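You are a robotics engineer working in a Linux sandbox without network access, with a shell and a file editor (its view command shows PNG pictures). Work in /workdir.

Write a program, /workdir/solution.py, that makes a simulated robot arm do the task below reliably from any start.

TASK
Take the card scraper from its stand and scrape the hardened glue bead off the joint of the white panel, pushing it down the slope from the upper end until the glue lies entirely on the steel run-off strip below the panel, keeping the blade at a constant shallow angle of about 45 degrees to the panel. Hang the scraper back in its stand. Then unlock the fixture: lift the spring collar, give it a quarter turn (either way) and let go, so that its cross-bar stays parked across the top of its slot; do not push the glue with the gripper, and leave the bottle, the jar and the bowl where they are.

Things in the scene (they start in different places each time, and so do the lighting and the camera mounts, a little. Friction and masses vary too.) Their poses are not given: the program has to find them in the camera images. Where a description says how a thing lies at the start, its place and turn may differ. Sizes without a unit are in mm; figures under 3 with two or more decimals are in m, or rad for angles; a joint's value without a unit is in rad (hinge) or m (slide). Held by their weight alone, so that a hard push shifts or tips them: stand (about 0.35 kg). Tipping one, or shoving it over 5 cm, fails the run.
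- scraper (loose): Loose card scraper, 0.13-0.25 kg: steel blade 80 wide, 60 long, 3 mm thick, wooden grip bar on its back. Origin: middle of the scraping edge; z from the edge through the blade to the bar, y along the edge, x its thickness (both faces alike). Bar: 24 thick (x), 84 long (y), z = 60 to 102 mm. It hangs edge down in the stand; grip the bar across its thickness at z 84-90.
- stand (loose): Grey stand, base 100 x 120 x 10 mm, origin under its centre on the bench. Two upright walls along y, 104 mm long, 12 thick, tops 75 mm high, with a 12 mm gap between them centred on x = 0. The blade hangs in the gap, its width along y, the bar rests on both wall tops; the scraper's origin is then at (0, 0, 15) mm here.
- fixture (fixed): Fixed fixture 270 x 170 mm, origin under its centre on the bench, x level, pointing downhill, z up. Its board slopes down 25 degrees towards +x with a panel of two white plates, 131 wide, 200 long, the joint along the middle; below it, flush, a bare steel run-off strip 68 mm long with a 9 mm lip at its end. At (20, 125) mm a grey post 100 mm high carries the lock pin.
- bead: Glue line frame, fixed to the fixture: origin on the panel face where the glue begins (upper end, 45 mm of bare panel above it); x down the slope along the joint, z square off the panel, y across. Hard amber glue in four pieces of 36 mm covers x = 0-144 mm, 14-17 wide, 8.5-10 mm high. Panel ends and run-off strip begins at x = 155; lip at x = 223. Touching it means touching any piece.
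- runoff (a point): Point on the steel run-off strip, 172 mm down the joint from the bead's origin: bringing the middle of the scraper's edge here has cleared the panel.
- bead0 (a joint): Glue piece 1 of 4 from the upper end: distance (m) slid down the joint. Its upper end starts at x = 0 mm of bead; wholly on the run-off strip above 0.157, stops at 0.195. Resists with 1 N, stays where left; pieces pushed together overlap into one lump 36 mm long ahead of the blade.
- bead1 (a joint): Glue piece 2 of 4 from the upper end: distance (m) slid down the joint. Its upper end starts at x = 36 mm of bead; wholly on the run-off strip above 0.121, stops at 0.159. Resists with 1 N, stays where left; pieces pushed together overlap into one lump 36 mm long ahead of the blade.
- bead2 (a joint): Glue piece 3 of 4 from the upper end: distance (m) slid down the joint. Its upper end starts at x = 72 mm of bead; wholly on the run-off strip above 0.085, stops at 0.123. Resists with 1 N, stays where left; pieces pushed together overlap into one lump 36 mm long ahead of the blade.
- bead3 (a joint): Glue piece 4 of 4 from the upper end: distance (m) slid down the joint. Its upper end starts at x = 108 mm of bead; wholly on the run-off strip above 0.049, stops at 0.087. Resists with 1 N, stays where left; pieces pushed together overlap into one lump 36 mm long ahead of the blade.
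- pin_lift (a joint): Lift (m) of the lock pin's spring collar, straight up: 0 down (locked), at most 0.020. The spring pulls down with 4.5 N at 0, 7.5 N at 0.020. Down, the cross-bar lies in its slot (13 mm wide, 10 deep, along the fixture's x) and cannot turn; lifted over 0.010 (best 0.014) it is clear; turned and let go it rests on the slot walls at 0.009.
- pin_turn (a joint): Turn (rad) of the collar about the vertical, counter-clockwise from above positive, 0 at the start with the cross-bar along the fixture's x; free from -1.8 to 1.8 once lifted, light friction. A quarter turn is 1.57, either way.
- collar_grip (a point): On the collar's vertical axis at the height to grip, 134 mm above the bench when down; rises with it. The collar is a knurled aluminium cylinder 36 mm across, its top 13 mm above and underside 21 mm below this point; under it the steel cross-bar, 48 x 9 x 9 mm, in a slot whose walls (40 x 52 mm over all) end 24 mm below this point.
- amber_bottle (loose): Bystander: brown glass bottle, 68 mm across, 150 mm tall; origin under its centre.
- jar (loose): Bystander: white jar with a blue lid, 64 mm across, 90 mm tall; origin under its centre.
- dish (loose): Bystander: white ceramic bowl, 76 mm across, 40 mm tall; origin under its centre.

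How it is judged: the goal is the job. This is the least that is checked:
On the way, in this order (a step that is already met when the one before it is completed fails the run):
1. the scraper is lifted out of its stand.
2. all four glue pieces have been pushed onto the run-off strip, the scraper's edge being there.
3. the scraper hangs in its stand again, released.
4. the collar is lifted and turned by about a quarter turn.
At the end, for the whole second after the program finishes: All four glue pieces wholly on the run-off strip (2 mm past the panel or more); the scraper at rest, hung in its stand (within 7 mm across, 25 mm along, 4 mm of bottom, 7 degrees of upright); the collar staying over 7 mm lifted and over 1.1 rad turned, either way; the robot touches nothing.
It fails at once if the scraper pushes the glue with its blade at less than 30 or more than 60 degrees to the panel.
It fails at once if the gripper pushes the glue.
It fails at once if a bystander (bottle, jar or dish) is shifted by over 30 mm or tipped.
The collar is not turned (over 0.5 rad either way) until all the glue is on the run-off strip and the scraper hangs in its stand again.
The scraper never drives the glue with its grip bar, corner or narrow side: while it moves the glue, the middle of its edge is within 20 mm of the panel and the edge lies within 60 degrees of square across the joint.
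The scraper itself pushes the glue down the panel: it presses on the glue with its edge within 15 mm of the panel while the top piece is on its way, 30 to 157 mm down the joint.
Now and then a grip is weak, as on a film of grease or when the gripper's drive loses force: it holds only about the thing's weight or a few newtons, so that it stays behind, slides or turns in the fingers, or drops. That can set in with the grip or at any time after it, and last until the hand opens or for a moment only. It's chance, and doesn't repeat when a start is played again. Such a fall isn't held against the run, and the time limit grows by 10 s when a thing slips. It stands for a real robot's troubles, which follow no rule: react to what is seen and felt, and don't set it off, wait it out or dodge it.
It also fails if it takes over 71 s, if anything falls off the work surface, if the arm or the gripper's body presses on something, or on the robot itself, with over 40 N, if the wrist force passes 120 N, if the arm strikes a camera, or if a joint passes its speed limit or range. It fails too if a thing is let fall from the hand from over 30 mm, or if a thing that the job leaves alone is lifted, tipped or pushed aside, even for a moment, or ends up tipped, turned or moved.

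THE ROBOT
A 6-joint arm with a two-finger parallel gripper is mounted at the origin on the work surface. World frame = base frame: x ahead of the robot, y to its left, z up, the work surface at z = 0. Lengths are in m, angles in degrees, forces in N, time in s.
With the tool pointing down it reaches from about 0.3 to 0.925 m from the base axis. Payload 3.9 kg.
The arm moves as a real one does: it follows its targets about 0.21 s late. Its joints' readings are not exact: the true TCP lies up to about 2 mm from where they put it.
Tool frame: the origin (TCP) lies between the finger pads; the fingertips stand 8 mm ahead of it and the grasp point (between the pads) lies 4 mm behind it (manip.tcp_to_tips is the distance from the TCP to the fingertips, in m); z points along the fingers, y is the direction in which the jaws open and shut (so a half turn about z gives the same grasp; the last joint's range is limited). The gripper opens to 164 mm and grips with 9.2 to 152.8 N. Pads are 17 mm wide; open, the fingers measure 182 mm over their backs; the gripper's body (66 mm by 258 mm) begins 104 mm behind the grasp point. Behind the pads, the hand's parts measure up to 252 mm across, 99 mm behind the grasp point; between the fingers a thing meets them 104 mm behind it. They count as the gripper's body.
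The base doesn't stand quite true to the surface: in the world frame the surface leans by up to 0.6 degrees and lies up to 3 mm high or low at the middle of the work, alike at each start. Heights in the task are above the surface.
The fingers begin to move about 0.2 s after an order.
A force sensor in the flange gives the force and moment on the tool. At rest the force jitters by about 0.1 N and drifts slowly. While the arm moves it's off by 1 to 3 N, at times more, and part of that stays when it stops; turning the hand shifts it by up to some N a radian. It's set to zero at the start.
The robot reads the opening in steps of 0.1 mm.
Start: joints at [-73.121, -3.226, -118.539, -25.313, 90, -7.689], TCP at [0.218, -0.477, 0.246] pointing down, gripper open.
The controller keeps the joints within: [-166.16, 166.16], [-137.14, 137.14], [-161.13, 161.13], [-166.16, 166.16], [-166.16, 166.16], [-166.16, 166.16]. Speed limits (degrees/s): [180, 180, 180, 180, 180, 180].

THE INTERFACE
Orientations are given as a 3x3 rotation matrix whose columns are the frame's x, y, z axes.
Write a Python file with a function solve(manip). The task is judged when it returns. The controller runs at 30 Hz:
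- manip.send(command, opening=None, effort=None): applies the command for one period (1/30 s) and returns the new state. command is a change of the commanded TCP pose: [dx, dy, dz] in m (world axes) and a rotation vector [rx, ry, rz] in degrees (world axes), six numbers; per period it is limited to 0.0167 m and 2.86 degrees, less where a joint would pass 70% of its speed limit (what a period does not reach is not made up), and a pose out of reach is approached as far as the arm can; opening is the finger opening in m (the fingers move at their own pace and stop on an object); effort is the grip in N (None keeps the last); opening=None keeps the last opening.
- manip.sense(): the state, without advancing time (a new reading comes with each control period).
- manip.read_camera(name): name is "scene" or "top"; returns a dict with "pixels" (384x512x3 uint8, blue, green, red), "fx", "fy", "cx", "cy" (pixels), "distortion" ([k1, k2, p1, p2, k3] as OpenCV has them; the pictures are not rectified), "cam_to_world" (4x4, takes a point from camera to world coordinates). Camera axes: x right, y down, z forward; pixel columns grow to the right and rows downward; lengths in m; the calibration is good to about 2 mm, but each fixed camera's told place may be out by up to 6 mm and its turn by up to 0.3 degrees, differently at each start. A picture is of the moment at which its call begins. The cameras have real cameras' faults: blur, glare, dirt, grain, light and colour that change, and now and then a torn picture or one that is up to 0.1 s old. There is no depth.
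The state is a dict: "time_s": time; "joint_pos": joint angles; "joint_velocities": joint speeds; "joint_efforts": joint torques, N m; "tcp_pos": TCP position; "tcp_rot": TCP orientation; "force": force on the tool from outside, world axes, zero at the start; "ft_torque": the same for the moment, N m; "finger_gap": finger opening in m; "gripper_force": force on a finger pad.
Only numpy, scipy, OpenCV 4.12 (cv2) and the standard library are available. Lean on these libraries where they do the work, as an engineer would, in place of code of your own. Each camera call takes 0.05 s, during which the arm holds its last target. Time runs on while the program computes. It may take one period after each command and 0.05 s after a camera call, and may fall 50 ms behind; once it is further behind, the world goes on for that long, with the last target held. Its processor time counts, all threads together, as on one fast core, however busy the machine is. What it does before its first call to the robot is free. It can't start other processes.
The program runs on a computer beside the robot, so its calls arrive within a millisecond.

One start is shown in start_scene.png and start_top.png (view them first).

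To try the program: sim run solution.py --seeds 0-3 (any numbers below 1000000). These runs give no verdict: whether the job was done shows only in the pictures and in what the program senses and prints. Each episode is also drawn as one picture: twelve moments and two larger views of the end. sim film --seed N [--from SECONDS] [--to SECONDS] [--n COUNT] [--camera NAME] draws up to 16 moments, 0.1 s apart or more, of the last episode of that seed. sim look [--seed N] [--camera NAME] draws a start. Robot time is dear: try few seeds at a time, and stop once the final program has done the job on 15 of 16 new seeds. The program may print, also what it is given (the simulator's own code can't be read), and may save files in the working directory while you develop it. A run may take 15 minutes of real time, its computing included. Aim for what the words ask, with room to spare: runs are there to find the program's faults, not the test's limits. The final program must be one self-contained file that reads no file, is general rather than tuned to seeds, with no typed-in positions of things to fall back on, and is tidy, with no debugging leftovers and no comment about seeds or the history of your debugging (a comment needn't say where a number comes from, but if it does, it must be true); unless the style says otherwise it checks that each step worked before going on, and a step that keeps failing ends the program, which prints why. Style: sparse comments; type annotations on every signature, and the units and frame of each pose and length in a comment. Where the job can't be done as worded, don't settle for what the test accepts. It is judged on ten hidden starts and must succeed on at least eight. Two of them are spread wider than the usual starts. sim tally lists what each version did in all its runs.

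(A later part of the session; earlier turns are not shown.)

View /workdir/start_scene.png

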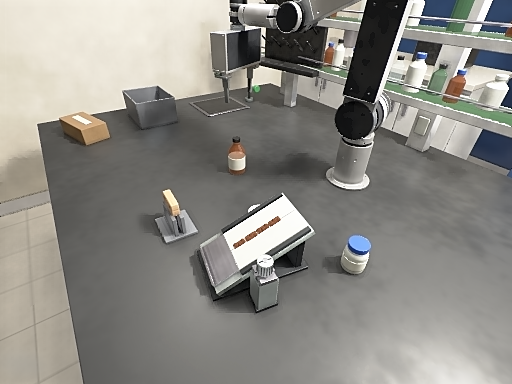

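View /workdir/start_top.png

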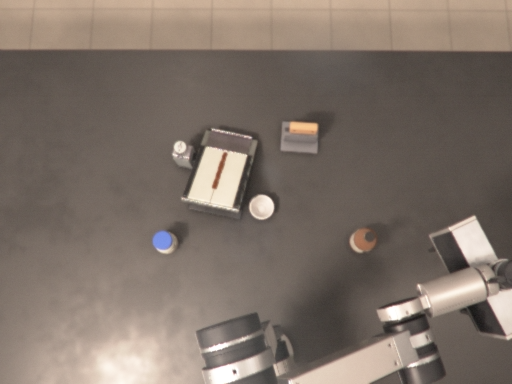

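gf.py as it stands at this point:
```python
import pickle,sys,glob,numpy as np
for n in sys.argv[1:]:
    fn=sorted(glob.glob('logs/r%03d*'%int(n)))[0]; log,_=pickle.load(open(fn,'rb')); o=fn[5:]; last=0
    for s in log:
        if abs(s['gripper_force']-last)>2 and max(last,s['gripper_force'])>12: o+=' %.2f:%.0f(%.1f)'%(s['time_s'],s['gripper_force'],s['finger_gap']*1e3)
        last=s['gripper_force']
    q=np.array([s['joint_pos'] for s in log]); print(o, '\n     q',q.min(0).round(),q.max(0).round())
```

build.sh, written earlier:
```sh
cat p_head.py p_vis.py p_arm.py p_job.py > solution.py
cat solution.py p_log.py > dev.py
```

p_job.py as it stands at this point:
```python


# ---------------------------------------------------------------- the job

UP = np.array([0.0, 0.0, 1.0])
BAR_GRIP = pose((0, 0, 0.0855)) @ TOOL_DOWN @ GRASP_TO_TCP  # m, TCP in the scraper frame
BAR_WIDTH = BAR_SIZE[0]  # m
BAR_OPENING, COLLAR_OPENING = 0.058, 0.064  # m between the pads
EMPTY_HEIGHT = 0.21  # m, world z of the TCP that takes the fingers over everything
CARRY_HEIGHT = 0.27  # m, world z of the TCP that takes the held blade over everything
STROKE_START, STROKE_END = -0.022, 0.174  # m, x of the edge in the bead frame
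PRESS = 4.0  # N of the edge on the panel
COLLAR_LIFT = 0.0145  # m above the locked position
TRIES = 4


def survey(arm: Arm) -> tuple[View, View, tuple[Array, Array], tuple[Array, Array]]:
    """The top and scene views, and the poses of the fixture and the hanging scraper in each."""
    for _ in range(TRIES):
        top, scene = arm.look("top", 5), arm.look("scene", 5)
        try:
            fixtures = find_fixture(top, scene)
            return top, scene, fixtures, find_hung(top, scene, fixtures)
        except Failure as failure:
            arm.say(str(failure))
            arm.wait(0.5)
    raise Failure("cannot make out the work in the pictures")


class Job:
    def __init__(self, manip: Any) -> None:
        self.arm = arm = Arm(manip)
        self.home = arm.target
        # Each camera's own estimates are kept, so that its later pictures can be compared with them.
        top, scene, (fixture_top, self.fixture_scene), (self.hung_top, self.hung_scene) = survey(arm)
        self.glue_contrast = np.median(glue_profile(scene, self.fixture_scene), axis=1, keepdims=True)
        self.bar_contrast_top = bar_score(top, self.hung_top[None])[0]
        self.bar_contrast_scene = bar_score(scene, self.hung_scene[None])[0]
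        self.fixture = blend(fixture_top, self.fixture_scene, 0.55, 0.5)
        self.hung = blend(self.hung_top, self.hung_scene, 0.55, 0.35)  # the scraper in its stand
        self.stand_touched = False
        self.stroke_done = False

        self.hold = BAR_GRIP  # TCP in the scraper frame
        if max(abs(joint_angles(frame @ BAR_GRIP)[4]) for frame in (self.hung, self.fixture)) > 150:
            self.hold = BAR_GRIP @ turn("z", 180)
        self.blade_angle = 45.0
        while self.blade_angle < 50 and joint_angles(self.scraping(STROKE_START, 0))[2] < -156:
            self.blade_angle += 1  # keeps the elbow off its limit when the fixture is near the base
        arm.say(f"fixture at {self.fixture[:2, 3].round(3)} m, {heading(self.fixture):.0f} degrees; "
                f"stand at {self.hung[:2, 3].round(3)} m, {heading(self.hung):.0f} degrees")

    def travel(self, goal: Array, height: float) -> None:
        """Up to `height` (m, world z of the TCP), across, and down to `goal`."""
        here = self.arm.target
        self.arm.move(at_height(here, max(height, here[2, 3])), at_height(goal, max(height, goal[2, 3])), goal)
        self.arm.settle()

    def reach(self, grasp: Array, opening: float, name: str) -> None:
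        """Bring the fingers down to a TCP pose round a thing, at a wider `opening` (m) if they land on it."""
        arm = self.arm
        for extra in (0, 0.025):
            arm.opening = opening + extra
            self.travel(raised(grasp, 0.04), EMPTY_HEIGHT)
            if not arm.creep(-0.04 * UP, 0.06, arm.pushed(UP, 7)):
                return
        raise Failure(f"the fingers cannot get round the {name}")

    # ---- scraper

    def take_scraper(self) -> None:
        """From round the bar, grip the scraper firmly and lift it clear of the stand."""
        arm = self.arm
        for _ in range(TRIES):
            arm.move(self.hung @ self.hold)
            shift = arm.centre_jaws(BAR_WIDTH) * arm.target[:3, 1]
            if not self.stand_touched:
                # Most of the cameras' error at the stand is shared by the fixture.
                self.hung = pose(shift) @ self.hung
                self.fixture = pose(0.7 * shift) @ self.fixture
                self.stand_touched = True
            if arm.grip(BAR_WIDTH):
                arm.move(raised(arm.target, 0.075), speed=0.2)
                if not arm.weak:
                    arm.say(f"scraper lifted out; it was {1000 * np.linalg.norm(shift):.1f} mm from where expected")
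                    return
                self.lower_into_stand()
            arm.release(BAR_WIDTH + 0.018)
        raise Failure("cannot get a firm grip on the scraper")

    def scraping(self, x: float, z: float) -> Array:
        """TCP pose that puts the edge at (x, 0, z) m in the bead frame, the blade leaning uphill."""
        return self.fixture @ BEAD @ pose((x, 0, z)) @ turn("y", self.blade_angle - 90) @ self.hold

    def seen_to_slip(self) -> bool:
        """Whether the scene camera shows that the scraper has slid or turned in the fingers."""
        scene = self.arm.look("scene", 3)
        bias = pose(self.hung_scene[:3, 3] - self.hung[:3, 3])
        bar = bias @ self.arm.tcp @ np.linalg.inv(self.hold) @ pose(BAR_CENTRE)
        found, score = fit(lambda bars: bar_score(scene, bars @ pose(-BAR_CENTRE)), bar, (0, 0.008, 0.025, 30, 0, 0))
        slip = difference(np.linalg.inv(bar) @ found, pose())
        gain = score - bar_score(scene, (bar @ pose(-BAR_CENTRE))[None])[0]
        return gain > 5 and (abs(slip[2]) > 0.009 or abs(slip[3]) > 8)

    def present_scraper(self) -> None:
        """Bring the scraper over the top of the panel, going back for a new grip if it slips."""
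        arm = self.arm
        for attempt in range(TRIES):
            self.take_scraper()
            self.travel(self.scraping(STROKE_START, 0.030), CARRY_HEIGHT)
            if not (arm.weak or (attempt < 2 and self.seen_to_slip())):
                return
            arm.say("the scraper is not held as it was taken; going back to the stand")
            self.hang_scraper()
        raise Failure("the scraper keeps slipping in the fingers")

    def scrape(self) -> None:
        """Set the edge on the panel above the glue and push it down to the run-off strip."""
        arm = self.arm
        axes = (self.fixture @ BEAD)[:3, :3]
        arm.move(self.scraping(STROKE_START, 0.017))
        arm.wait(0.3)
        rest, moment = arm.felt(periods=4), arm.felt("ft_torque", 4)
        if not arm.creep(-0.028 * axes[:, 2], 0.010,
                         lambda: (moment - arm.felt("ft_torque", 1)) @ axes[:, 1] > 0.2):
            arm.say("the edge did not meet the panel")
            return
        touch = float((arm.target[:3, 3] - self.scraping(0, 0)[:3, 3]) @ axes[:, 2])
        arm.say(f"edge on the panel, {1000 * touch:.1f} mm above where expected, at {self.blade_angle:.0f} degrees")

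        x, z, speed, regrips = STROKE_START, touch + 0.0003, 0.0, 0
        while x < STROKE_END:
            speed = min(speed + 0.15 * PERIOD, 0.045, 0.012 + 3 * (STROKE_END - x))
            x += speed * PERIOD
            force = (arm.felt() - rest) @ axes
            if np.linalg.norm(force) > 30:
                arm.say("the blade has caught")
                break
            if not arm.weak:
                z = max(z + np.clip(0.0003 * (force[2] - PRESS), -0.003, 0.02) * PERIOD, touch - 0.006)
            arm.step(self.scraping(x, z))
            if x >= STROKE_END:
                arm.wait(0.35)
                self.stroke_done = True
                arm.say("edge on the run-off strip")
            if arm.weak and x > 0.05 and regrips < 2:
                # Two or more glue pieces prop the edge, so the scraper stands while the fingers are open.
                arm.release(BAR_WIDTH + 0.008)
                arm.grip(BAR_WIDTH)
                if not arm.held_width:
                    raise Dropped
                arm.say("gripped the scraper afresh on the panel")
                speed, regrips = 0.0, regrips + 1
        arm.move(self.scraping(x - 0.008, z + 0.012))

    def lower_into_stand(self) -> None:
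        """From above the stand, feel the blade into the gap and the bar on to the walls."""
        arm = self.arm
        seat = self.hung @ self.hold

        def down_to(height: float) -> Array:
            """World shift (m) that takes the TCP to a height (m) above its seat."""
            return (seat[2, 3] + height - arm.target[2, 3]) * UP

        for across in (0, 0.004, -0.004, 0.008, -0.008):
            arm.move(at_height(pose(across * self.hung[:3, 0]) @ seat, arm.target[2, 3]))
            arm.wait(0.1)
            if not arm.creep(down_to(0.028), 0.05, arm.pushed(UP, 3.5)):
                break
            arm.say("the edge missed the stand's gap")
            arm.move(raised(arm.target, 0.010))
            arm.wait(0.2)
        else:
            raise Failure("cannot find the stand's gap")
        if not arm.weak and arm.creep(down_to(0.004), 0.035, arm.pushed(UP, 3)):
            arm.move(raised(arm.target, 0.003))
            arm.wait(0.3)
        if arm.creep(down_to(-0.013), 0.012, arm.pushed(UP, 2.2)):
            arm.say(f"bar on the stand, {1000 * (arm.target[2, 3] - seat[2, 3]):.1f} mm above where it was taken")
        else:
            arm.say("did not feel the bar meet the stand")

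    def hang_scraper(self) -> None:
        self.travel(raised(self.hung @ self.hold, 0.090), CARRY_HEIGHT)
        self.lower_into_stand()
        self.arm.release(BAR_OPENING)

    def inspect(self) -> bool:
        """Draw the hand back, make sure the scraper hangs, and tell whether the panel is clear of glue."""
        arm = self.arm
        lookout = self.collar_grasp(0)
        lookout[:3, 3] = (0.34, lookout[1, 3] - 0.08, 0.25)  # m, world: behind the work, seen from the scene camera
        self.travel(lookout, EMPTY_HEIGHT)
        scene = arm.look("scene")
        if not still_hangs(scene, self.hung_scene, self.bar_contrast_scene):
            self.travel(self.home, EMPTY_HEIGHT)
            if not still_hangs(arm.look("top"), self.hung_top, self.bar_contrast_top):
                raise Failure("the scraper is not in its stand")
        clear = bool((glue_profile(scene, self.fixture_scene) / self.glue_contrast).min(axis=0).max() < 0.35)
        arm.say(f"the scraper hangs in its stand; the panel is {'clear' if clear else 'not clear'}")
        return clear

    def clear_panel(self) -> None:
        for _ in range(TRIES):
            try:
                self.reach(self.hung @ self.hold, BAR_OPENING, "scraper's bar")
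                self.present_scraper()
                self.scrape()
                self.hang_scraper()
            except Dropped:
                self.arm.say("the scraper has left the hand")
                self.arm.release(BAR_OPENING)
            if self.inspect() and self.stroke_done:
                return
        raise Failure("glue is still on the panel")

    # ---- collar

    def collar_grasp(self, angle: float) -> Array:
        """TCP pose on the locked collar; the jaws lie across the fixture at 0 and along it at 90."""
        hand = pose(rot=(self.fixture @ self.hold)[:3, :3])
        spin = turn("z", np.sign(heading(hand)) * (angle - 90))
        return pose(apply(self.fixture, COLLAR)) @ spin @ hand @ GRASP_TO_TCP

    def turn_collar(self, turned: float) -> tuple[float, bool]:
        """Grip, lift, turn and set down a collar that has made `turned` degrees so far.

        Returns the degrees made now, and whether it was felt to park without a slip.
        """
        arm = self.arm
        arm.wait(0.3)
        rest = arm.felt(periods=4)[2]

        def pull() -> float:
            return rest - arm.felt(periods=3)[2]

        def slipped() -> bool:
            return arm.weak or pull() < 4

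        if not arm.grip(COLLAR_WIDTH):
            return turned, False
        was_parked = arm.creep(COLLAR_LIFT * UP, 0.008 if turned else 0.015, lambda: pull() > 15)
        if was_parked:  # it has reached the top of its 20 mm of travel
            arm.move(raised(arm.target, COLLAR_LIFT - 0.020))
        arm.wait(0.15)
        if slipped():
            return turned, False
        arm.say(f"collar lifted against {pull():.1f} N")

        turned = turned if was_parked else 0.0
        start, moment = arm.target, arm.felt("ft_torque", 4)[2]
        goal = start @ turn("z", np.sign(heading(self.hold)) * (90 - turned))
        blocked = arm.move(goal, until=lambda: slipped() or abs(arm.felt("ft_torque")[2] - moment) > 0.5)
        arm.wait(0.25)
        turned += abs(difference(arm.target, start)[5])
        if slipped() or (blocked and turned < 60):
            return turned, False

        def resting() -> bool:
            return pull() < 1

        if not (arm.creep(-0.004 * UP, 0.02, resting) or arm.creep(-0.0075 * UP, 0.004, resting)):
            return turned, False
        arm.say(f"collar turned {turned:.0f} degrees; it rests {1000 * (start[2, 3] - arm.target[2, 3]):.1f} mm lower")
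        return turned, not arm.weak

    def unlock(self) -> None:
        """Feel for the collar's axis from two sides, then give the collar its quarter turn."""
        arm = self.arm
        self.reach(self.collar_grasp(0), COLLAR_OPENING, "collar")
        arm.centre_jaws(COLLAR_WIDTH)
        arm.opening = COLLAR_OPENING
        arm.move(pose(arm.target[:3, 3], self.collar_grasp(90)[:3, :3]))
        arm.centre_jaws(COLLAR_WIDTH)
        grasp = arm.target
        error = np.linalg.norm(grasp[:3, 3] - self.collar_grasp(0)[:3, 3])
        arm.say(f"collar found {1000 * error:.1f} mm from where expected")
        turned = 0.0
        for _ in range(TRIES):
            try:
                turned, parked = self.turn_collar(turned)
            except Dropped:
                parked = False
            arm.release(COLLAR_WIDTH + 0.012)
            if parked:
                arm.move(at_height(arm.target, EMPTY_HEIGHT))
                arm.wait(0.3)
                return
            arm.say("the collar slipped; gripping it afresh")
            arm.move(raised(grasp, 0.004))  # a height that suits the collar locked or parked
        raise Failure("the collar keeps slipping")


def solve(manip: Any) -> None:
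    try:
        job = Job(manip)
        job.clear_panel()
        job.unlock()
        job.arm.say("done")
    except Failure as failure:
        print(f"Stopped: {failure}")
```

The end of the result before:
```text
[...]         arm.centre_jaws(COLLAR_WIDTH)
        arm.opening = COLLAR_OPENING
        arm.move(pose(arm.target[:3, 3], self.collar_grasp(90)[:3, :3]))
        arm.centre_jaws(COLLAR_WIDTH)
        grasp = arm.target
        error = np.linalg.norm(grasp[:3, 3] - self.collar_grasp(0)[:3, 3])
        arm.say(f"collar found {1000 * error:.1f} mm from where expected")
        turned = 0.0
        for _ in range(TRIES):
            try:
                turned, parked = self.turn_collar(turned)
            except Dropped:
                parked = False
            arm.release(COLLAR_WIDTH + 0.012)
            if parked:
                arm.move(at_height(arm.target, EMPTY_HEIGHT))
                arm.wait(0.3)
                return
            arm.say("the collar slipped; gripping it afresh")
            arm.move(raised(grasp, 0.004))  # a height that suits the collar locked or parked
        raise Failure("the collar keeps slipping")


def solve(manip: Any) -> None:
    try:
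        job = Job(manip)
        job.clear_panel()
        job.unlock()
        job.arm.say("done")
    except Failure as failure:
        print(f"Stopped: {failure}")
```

```bash
cd /workdir; python3 - <<'E'
s=open('p_job.py').read()
a='''        if max(abs(joint_angles(frame @ BAR_GRIP)[4]) for frame in (self.hung, self.fixture)) > 150:
            self.hold = BAR_GRIP @ turn("z", 180)
        self.blade_angle = 45.0
'''
assert a in s
s=s.replace(a,'''        self.blade_angle = 45.0
        if max(abs(joint_angles(tcp)[4]) for tcp in (self.hung @ self.hold, self.scraping(STROKE_START, 0))) > 155:
            self.hold = BAR_GRIP @ turn("z", 180)  # keeps the last joint off its limit
''')
open('p_job.py','w').write(s)
E
sh build.sh
sed 's/))) > 155:/))) > 0:/' dev.py > i1.py; cat >> i1.py <<'E'
_h=Job.hang_scraper
def _hang(s):
    s.hung=s.hung@pose((0.007,0,0)); _h(s)
Job.hang_scraper=_hang
E
cp dev.py i2.py; cat >> i2.py <<'E'
_s=Job.scrape; _n=[0]
def _scr(s):
    global STROKE_END
    STROKE_END=0.174 if _n[0] else 0.135; _n[0]+=1; _s(s)
Job.scrape=_scr
E
sim run i1.py --seeds 16; sim run i2.py --seeds 19; python3 gf.py 21 22
```

```text
seed 16: ran (46.08 s, 0.37 s of it while the program computed)
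  peaks (forces smoothed over 0.04 s; joint_speed as a share of its limit): {'wrist_N': 56.31, 'joint_speed': 0.57}
  printed:
      0.0 s  fixture at [0.602 0.122] m, -5 degrees; stand at [ 0.493 -0.114] m, 16 degrees
      9.1 s  scraper lifted out; it was 2.2 mm from where expected
     13.5 s  edge on the panel, 3.3 mm above where expected, at 45 degrees
     18.5 s  edge on the run-off strip
     22.3 s  the edge missed the stand's gap
     23.6 s  the edge missed the stand's gap
     26.8 s  bar on the stand, -0.5 mm above where it was taken
     30.2 s  the scraper hangs in its stand; the panel is clear
     38.3 s  collar found 3.4 mm from where expected
     40.5 s  collar lifted against 8.3 N
     43.6 s  collar turned 90 degrees; it rests 5.3 mm lower
     44.8 s  done
    /workdir/logs/r021_16831.pkl end 44.7833
seed 16 drawn, picture: /workdir/pics/film_42_16.png
1 run
seed 19: ran (71.66 s, 0.26 s of it while the program computed)
  peaks (forces smoothed over 0.04 s; joint_speed as a share of its limit): {'wrist_N': 13.48, 'joint_speed': 0.43}
  printed:
      0.0 s  fixture at [0.469 0.266] m, -14 degrees; stand at [ 0.621 -0.135] m, 2 degrees
      7.3 s  the grip has weakened to 5 N
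     10.2 s  scraper lifted out; it was 0.0 mm from where expected
     15.5 s  edge on the panel, 3.7 mm above where expected, at 45 degrees
     19.6 s  edge on the run-off strip
     25.9 s  bar on the stand, -0.5 mm above where it was taken
     29.2 s  the scraper hangs in its stand; the panel is not clear
     36.5 s  scraper lifted out; it was 1.5 mm from where expected
     41.8 s  edge on the panel, 3.3 mm above where expected, at 45 degrees
     46.8 s  edge on the run-off strip
     53.1 s  bar on the stand, -0.9 mm above where it was taken
     56.3 s  the scraper hangs in its stand; the panel is clear
     63.9 s  collar found 5.2 mm from where expected
     66.1 s  collar lifted against 7.8 N
     69.2 s  collar turned 90 degrees; it rests 5.5 mm lower
     70.4 s  done
    /workdir/logs/r022_19096.pkl end 70.3583
seed 19 drawn, picture: /workdir/pics/film_43_19.png
1 run
r021_16831.pkl 8.23:80(23.6) 27.05:0(25.3) 38.92:81(35.3) 43.82:0(37.0) 
     q [ -73.  -27. -146.  -82.   85. -127.] [ 15.  26. -99. -17.  91.  20.]
r022_19096.pkl 6.92:80(23.6) 7.12:45(23.7) 7.16:14(24.0) 7.19:6(24.0) 9.19:80(23.6) 26.18:0(25.3) 35.54:80(23.6) 53.36:0(25.3) 64.49:80(35.3) 69.39:0(37.0) 
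     q [ -73.  -18. -143.  -80.   73.   -8.] [  42.   24. -101.  -22.   90.  145.]
```

```bash
cd /workdir; sim run solution.py --seeds 100-107 | tee val1.log | grep -v drawn | cut -c1-150
```

```text
seed 100: ran (43.03 s, 0.38 s of it while the program computed)
  peaks (forces smoothed over 0.04 s; joint_speed as a share of its limit): {'wrist_N': 19.98, 'joint_speed': 0.56}
  printed:
      0.0 s  fixture at [ 0.501 -0.23 ] m, -14 degrees; stand at [0.568 0.09 ] m, 18 degrees
      8.3 s  scraper lifted out; it was 5.1 mm from where expected
     12.9 s  edge on the panel, 4.3 mm above where expected, at 45 degrees
     17.9 s  edge on the run-off strip
     23.9 s  bar on the stand, -0.5 mm above where it was taken
     26.6 s  the scraper hangs in its stand; the panel is clear
     35.1 s  collar found 7.4 mm from where expected
     37.3 s  collar lifted against 9.0 N
     40.5 s  collar turned 90 degrees; it rests 6.0 mm lower
     41.7 s  done
seed 101: ran (42.86 s, 0.34 s of it while the program computed)
  peaks (forces smoothed over 0.04 s; joint_speed as a share of its limit): {'wrist_N': 12.81, 'joint_speed': 0.43}
  printed:
      0.0 s  fixture at [0.603 0.173] m, 3 degrees; stand at [ 0.608 -0.17 ] m, -6 degrees
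      7.8 s  scraper lifted out; it was 1.5 mm from where expected
     12.8 s  edge on the panel, 2.3 mm above where expected, at 45 degrees
     17.8 s  edge on the run-off strip
     23.8 s  bar on the stand, -0.9 mm above where it was taken
     26.9 s  the scraper hangs in its stand; the panel is clear
     35.1 s  collar found 2.1 mm from where expected
     37.3 s  collar lifted against 8.7 N
     40.4 s  collar turned 90 degrees; it rests 5.5 mm lower
     41.6 s  done
seed 102: ran (43.81 s, 0.42 s of it while the program computed)
  peaks (forces smoothed over 0.04 s; joint_speed as a share of its limit): {'wrist_N': 14.65, 'joint_speed': 0.58}
  printed:
      0.0 s  fixture at [ 0.472 -0.215] m, -6 degrees; stand at [0.586 0.174] m, 3 degrees
      9.0 s  scraper lifted out; it was 0.8 mm from where expected
     14.0 s  edge on the panel, 4.0 mm above where expected, at 45 degrees
     19.0 s  edge on the run-off strip
     25.3 s  bar on the stand, -0.9 mm above where it was taken
     28.3 s  the scraper hangs in its stand; the panel is clear
     36.0 s  collar found 3.5 mm from where expected
     38.3 s  collar lifted against 8.4 N
     41.3 s  collar turned 90 degrees; it rests 5.3 mm lower
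     42.5 s  done
seed 103: ran (41.41 s, 0.42 s of it while the program computed)
  peaks (forces smoothed over 0.04 s; joint_speed as a share of its limit): {'wrist_N': 16.12, 'joint_speed': 0.43}
  printed:
      0.0 s  fixture at [0.53  0.149] m, 12 degrees; stand at [ 0.463 -0.152] m, 7 degrees
      7.5 s  scraper lifted out; it was 0.0 mm from where expected
     12.0 s  edge on the panel, 3.3 mm above where expected, at 45 degrees
     17.0 s  edge on the run-off strip
     23.0 s  bar on the stand, -0.5 mm above where it was taken
     26.0 s  the scraper hangs in its stand; the panel is clear
     33.6 s  collar found 4.3 mm from where expected
     35.9 s  collar lifted against 8.8 N
     38.9 s  collar turned 90 degrees; it rests 5.3 mm lower
     40.1 s  done
seed 104: ran (45.02 s, 0.37 s of it while the program computed)
  peaks (forces smoothed over 0.04 s; joint_speed as a share of its limit): {'wrist_N': 12.91, 'joint_speed': 0.55}
  printed:
      0.0 s  fixture at [ 0.573 -0.21 ] m, -12 degrees; stand at [0.63  0.277] m, -4 degrees
      9.0 s  scraper lifted out; it was 5.5 mm from where expected
     14.2 s  edge on the panel, 5.0 mm above where expected, at 45 degrees
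     19.1 s  edge on the run-off strip
     25.8 s  bar on the stand, -0.5 mm above where it was taken
     29.1 s  the scraper hangs in its stand; the panel is clear
     37.2 s  collar found 3.4 mm from where expected
     39.5 s  collar lifted against 8.0 N
     42.5 s  collar turned 90 degrees; it rests 5.5 mm lower
     43.7 s  done
seed 105: ran (43.29 s, 0.47 s of it while the program computed)
  peaks (forces smoothed over 0.04 s; joint_speed as a share of its limit): {'wrist_N': 14.43, 'joint_speed': 0.58}
  printed:
      0.0 s  fixture at [ 0.598 -0.118] m, 0 degrees; stand at [0.523 0.206] m, 1 degrees
      8.8 s  scraper lifted out; it was 0.0 mm from where expected
     13.4 s  edge on the panel, 4.3 mm above where expected, at 45 degrees
     18.4 s  edge on the run-off strip
     24.5 s  bar on the stand, -0.5 mm above where it was taken
     27.5 s  the scraper hangs in its stand; the panel is clear
     35.5 s  collar found 3.1 mm from where expected
     37.8 s  collar lifted against 8.7 N
     40.8 s  collar turned 90 degrees; it rests 5.3 mm lower
     42.0 s  done
seed 106: ran (41.87 s, 0.48 s of it while the program computed)
  peaks (forces smoothed over 0.04 s; joint_speed as a share of its limit): {'wrist_N': 16.76, 'joint_speed': 0.43}
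  printed:
      0.0 s  fixture at [0.522 0.111] m, -1 degrees; stand at [ 0.528 -0.219] m, -14 degrees
      7.7 s  scraper lifted out; it was 1.1 mm from where expected
     12.4 s  edge on the panel, 3.7 mm above where expected, at 46 degrees
     17.4 s  edge on the run-off strip
     23.4 s  bar on the stand, -0.5 mm above where it was taken
     26.6 s  the scraper hangs in its stand; the panel is clear
     34.1 s  collar found 5.6 mm from where expected
     36.3 s  collar lifted against 9.1 N
     39.4 s  collar turned 90 degrees; it rests 5.3 mm lower
     40.6 s  done
seed 107: ran (45.02 s, 0.33 s of it while the program computed)
  peaks (forces smoothed over 0.04 s; joint_speed as a share of its limit): {'wrist_N': 17.92, 'joint_speed': 0.58}
  printed:
      0.0 s  fixture at [ 0.515 -0.283] m, 7 degrees; stand at [0.587 0.063] m, 22 degrees
      7.8 s  the grip has weakened to 39 N
     10.7 s  scraper lifted out; it was 0.0 mm from where expected
     15.6 s  edge on the panel, 4.0 mm above where expected, at 45 degrees
     20.6 s  edge on the run-off strip
     26.6 s  bar on the stand, -0.0 mm above where it was taken
     29.4 s  the scraper hangs in its stand; the panel is clear
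     37.3 s  collar found 3.0 mm from where expected
     39.5 s  collar lifted against 8.8 N
     42.5 s  collar turned 90 degrees; it rests 5.2 mm lower
     43.7 s  done
8 run
```

```bash
cd /workdir; sim run solution.py --seeds 108-115 | tee val2.log | grep -v drawn | cut -c1-150; sim tally | tail -3; python3 - <<'E'
import re,cv2,numpy as np
fs=re.findall(r'picture: (\S+)',open('/workdir/val1.log').read()+open('/workdir/val2.log').read())
ims=[cv2.imread(f)[675:,600:][90:400,60:520] for f in fs]
cv2.imwrite('/workdir/z.png',np.vstack([np.hstack(ims[i:i+4]) for i in range(0,16,4)]))
E
```

View /workdir/z.png

```text
seed 108: ran (41.82 s, 0.4 s of it while the program computed)
  peaks (forces smoothed over 0.04 s; joint_speed as a share of its limit): {'wrist_N': 13.61, 'joint_speed': 0.58}
  printed:
      0.0 s  fixture at [ 0.565 -0.203] m, -5 degrees; stand at [0.551 0.104] m, 18 degrees
      8.3 s  scraper lifted out; it was 5.5 mm from where expected
     12.7 s  edge on the panel, 5.3 mm above where expected, at 45 degrees
     17.7 s  edge on the run-off strip
     23.6 s  bar on the stand, -0.5 mm above where it was taken
     26.4 s  the scraper hangs in its stand; the panel is clear
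     34.0 s  collar found 6.0 mm from where expected
     36.2 s  collar lifted against 8.4 N
     39.3 s  collar turned 90 degrees; it rests 5.5 mm lower
     40.5 s  done
seed 109: ran (42.72 s, 0.3 s of it while the program computed)
  peaks (forces smoothed over 0.04 s; joint_speed as a share of its limit): {'wrist_N': 13.24, 'joint_speed': 0.43}
  printed:
      0.0 s  fixture at [0.57  0.134] m, -6 degrees; stand at [ 0.661 -0.197] m, 0 degrees
      7.8 s  scraper lifted out; it was 2.6 mm from where expected
     12.8 s  edge on the panel, 3.3 mm above where expected, at 45 degrees
     17.8 s  edge on the run-off strip
     23.8 s  bar on the stand, -0.5 mm above where it was taken
     26.9 s  the scraper hangs in its stand; the panel is clear
     34.9 s  collar found 2.8 mm from where expected
     37.1 s  collar lifted against 8.4 N
     40.2 s  collar turned 90 degrees; it rests 5.5 mm lower
     41.4 s  done
seed 110: ran (47.28 s, 0.49 s of it while the program computed)
  peaks (forces smoothed over 0.04 s; joint_speed as a share of its limit): {'wrist_N': 15.46, 'joint_speed': 0.43}
  printed:
      0.0 s  fixture at [0.52  0.159] m, -0 degrees; stand at [ 0.498 -0.09 ] m, 9 degrees
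      8.6 s  scraper lifted out; it was 4.3 mm from where expected
     12.9 s  edge on the panel, 5.0 mm above where expected, at 45 degrees
     17.9 s  edge on the run-off strip
     23.6 s  bar on the stand, -0.5 mm above where it was taken
     29.6 s  the scraper hangs in its stand; the panel is clear
     39.5 s  collar found 6.4 mm from where expected
     41.7 s  collar lifted against 9.0 N
     44.8 s  collar turned 90 degrees; it rests 5.5 mm lower
     46.0 s  done
seed 111: ran (41.99 s, 0.47 s of it while the program computed)
  peaks (forces smoothed over 0.04 s; joint_speed as a share of its limit): {'wrist_N': 19.5, 'joint_speed': 0.58}
  printed:
      0.0 s  fixture at [ 0.492 -0.127] m, 5 degrees; stand at [0.517 0.14 ] m, 21 degrees
      8.6 s  scraper lifted out; it was 3.0 mm from where expected
     13.1 s  edge on the panel, 4.7 mm above where expected, at 45 degrees
     18.1 s  edge on the run-off strip
     23.8 s  bar on the stand, -0.5 mm above where it was taken
     26.6 s  the scraper hangs in its stand; the panel is clear
     34.2 s  collar found 3.9 mm from where expected
     36.5 s  collar lifted against 8.5 N
     39.5 s  collar turned 90 degrees; it rests 5.3 mm lower
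     40.7 s  done
seed 112: ran (44.86 s, 0.38 s of it while the program computed)
  peaks (forces smoothed over 0.04 s; joint_speed as a share of its limit): {'wrist_N': 14.25, 'joint_speed': 0.58}
  printed:
      0.0 s  fixture at [ 0.546 -0.273] m, -15 degrees; stand at [0.553 0.218] m, -11 degrees
      8.8 s  scraper lifted out; it was 2.6 mm from where expected
     14.0 s  edge on the panel, 4.3 mm above where expected, at 45 degrees
     19.0 s  edge on the run-off strip
     25.7 s  bar on the stand, -0.5 mm above where it was taken
     28.9 s  the scraper hangs in its stand; the panel is clear
     37.1 s  collar found 1.9 mm from where expected
     39.3 s  collar lifted against 8.4 N
     42.4 s  collar turned 90 degrees; it rests 5.5 mm lower
     43.6 s  done
seed 113: ran (45.51 s, 0.56 s of it while the program computed)
  peaks (forces smoothed over 0.04 s; joint_speed as a share of its limit): {'wrist_N': 15.63, 'joint_speed': 0.58}
  printed:
      0.0 s  fixture at [ 0.522 -0.276] m, 3 degrees; stand at [0.638 0.233] m, -15 degrees
      9.2 s  scraper lifted out; it was 0.0 mm from where expected
     14.6 s  edge on the panel, 5.0 mm above where expected, at 45 degrees
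     19.6 s  edge on the run-off strip
     26.3 s  bar on the stand, -0.5 mm above where it was taken
     29.8 s  the scraper hangs in its stand; the panel is clear
     37.7 s  collar found 2.3 mm from where expected
     40.0 s  collar lifted against 8.6 N
     43.0 s  collar turned 90 degrees; it rests 5.3 mm lower
     44.2 s  done
seed 114: ran (41.54 s, 0.36 s of it while the program computed)
  peaks (forces smoothed over 0.04 s; joint_speed as a share of its limit): {'wrist_N': 17.09, 'joint_speed': 0.43}
  printed:
      0.0 s  fixture at [0.474 0.233] m, 6 degrees; stand at [ 0.5   -0.117] m, 1 degrees
      7.6 s  scraper lifted out; it was 2.6 mm from where expected
     12.3 s  edge on the panel, 4.7 mm above where expected, at 45 degrees
     17.3 s  edge on the run-off strip
     23.4 s  bar on the stand, -0.5 mm above where it was taken
     26.4 s  the scraper hangs in its stand; the panel is clear
     33.8 s  collar found 6.5 mm from where expected
     36.0 s  collar lifted against 8.6 N
     39.0 s  collar turned 90 degrees; it rests 5.2 mm lower
     40.2 s  done
seed 115: ran (41.31 s, 0.33 s of it while the program computed)
  peaks (forces smoothed over 0.04 s; joint_speed as a share of its limit): {'wrist_N': 13.02, 'joint_speed': 0.43}
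  printed:
      0.0 s  fixture at [0.504 0.196] m, 10 degrees; stand at [ 0.523 -0.125] m, -3 degrees
      7.5 s  scraper lifted out; it was 4.0 mm from where expected
     12.1 s  edge on the panel, 4.7 mm above where expected, at 45 degrees
     17.1 s  edge on the run-off strip
     23.1 s  bar on the stand, -0.5 mm above where it was taken
     26.2 s  the scraper hangs in its stand; the panel is clear
     33.5 s  collar found 6.8 mm from where expected
     35.8 s  collar lifted against 8.8 N
     38.8 s  collar turned 90 degrees; it rests 5.3 mm lower
     40.0 s  done
8 run
version 12, i1.py: 1 runs, on seeds 16; peak wrist force 56 N, highest fall 0 mm, largest shift of a thing to be left alone 0 mm
version 13, i2.py: 1 runs, on seeds 19; peak wrist force 14 N, highest fall 0 mm, largest shift of a thing to be left alone 0 mm
version 14, solution.py as it stands: 16 runs, on seeds 100-115; peak wrist force 20 N, highest fall 0 mm, largest shift of a thing to be left alone 0 mm
```

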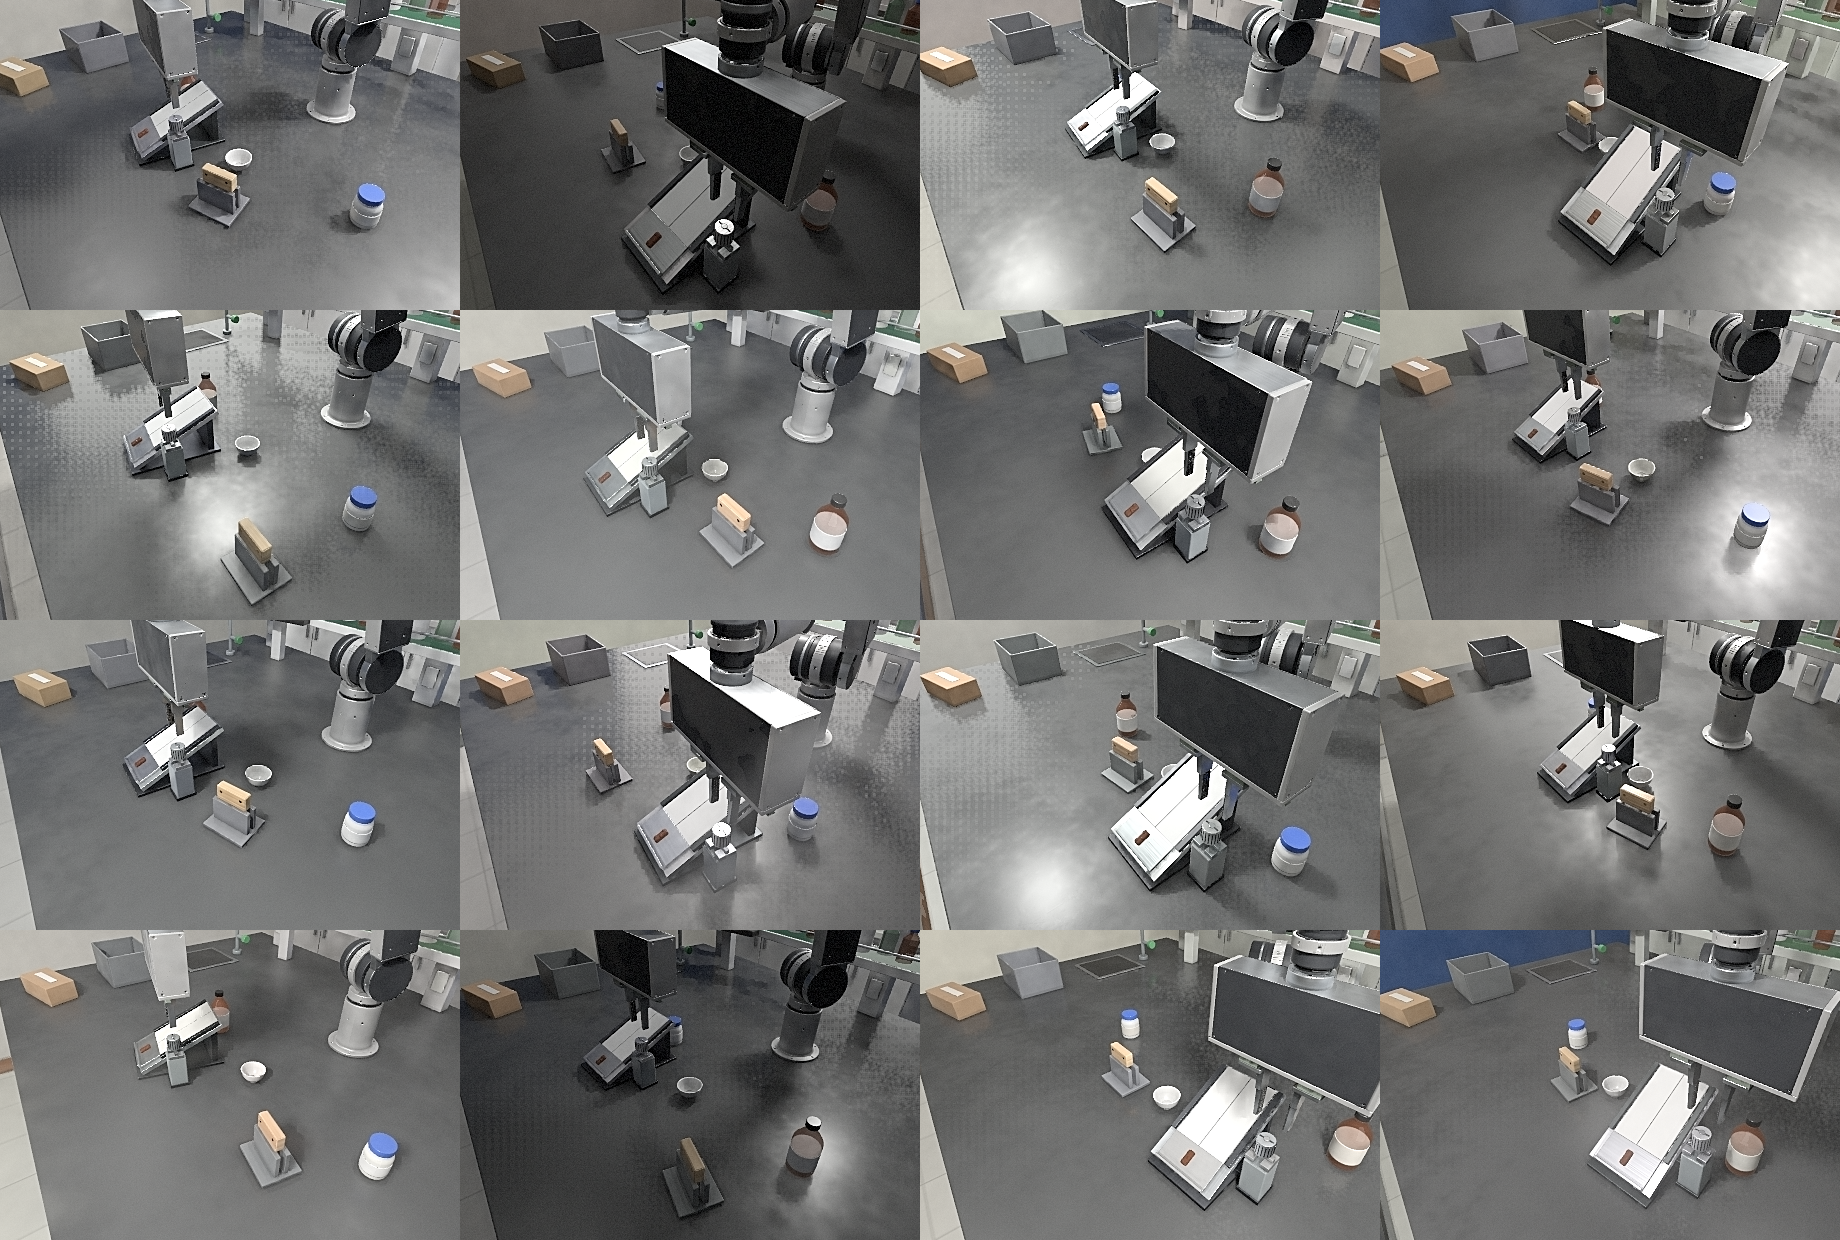

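```bash
cd /workdir; grep -n -i -E "dbg|seed|pickle|open\(" solution.py; wc -l solution.py; python3 - <<'E'
import ast
t=ast.parse(open('/workdir/solution.py').read())
print([f.name for f in ast.walk(t) if isinstance(f,ast.FunctionDef) and (f.returns is None or any(a.annotation is None and a.arg!='self' for a in f.args.args))])
E
mkdir -p scratch; mv p_*.py t?.py i?.py vis*.py cap.* exp.py dev.py pr.py kin.py gf.py plot* shots.py mk_inject.py build.sh *.log fx.pkl m_*.png v?.png z.png data logs scratch/ 2>/dev/null; rm -rf __pycache__; ls; sim tally
```

```text
759 solution.py
[]
pics
scratch
solution.py
start_scene.png
start_top.png
versions 1-2: 18 runs
version 3, exp.py: 1 runs, on seeds 0; peak wrist force 15 N, highest fall 0 mm, largest shift of a thing to be left alone 0 mm
version 4, dev.py: 4 runs, on seeds 1-4; peak wrist force 35 N, highest fall 0 mm, largest shift of a thing to be left alone 0 mm
version 5, dev.py: 8 runs, on seeds 7-14; peak wrist force 19 N, highest fall 0 mm, largest shift of a thing to be left alone 0 mm
version 6, i1.py: 1 runs, on seeds 5; peak wrist force 50 N, highest fall 0 mm, largest shift of a thing to be left alone 0 mm
version 7, i2.py: 1 runs, on seeds 6; peak wrist force 14 N, highest fall 0 mm, largest shift of a thing to be left alone 0 mm
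version 8, i1.py: 3 runs, on seeds 15-17; peak wrist force 8 N, highest fall 296 mm, largest shift of a thing to be left alone 0 mm
version 9, i2.py: 1 runs, on seeds 18; peak wrist force 5 N, highest fall 116 mm, largest shift of a thing to be left alone 1 mm
version 10, i3.py: 2 runs, on seeds 19-20; peak wrist force 7 N, highest fall 134 mm, largest shift of a thing to be left alone 1 mm
version 11, pr.py: 2 runs, on seeds 2-3; peak wrist force 7 N, highest fall 0 mm, largest shift of a thing to be left alone 0 mm
version 12, i1.py: 1 runs, on seeds 16; peak wrist force 56 N, highest fall 0 mm, largest shift of a thing to be left alone 0 mm
version 13, i2.py: 1 runs, on seeds 19; peak wrist force 14 N, highest fall 0 mm, largest shift of a thing to be left alone 0 mm
version 14, solution.py as it stands: 16 runs, on seeds 100-115; peak wrist force 20 N, highest fall 0 mm, largest shift of a thing to be left alone 0 mm
```

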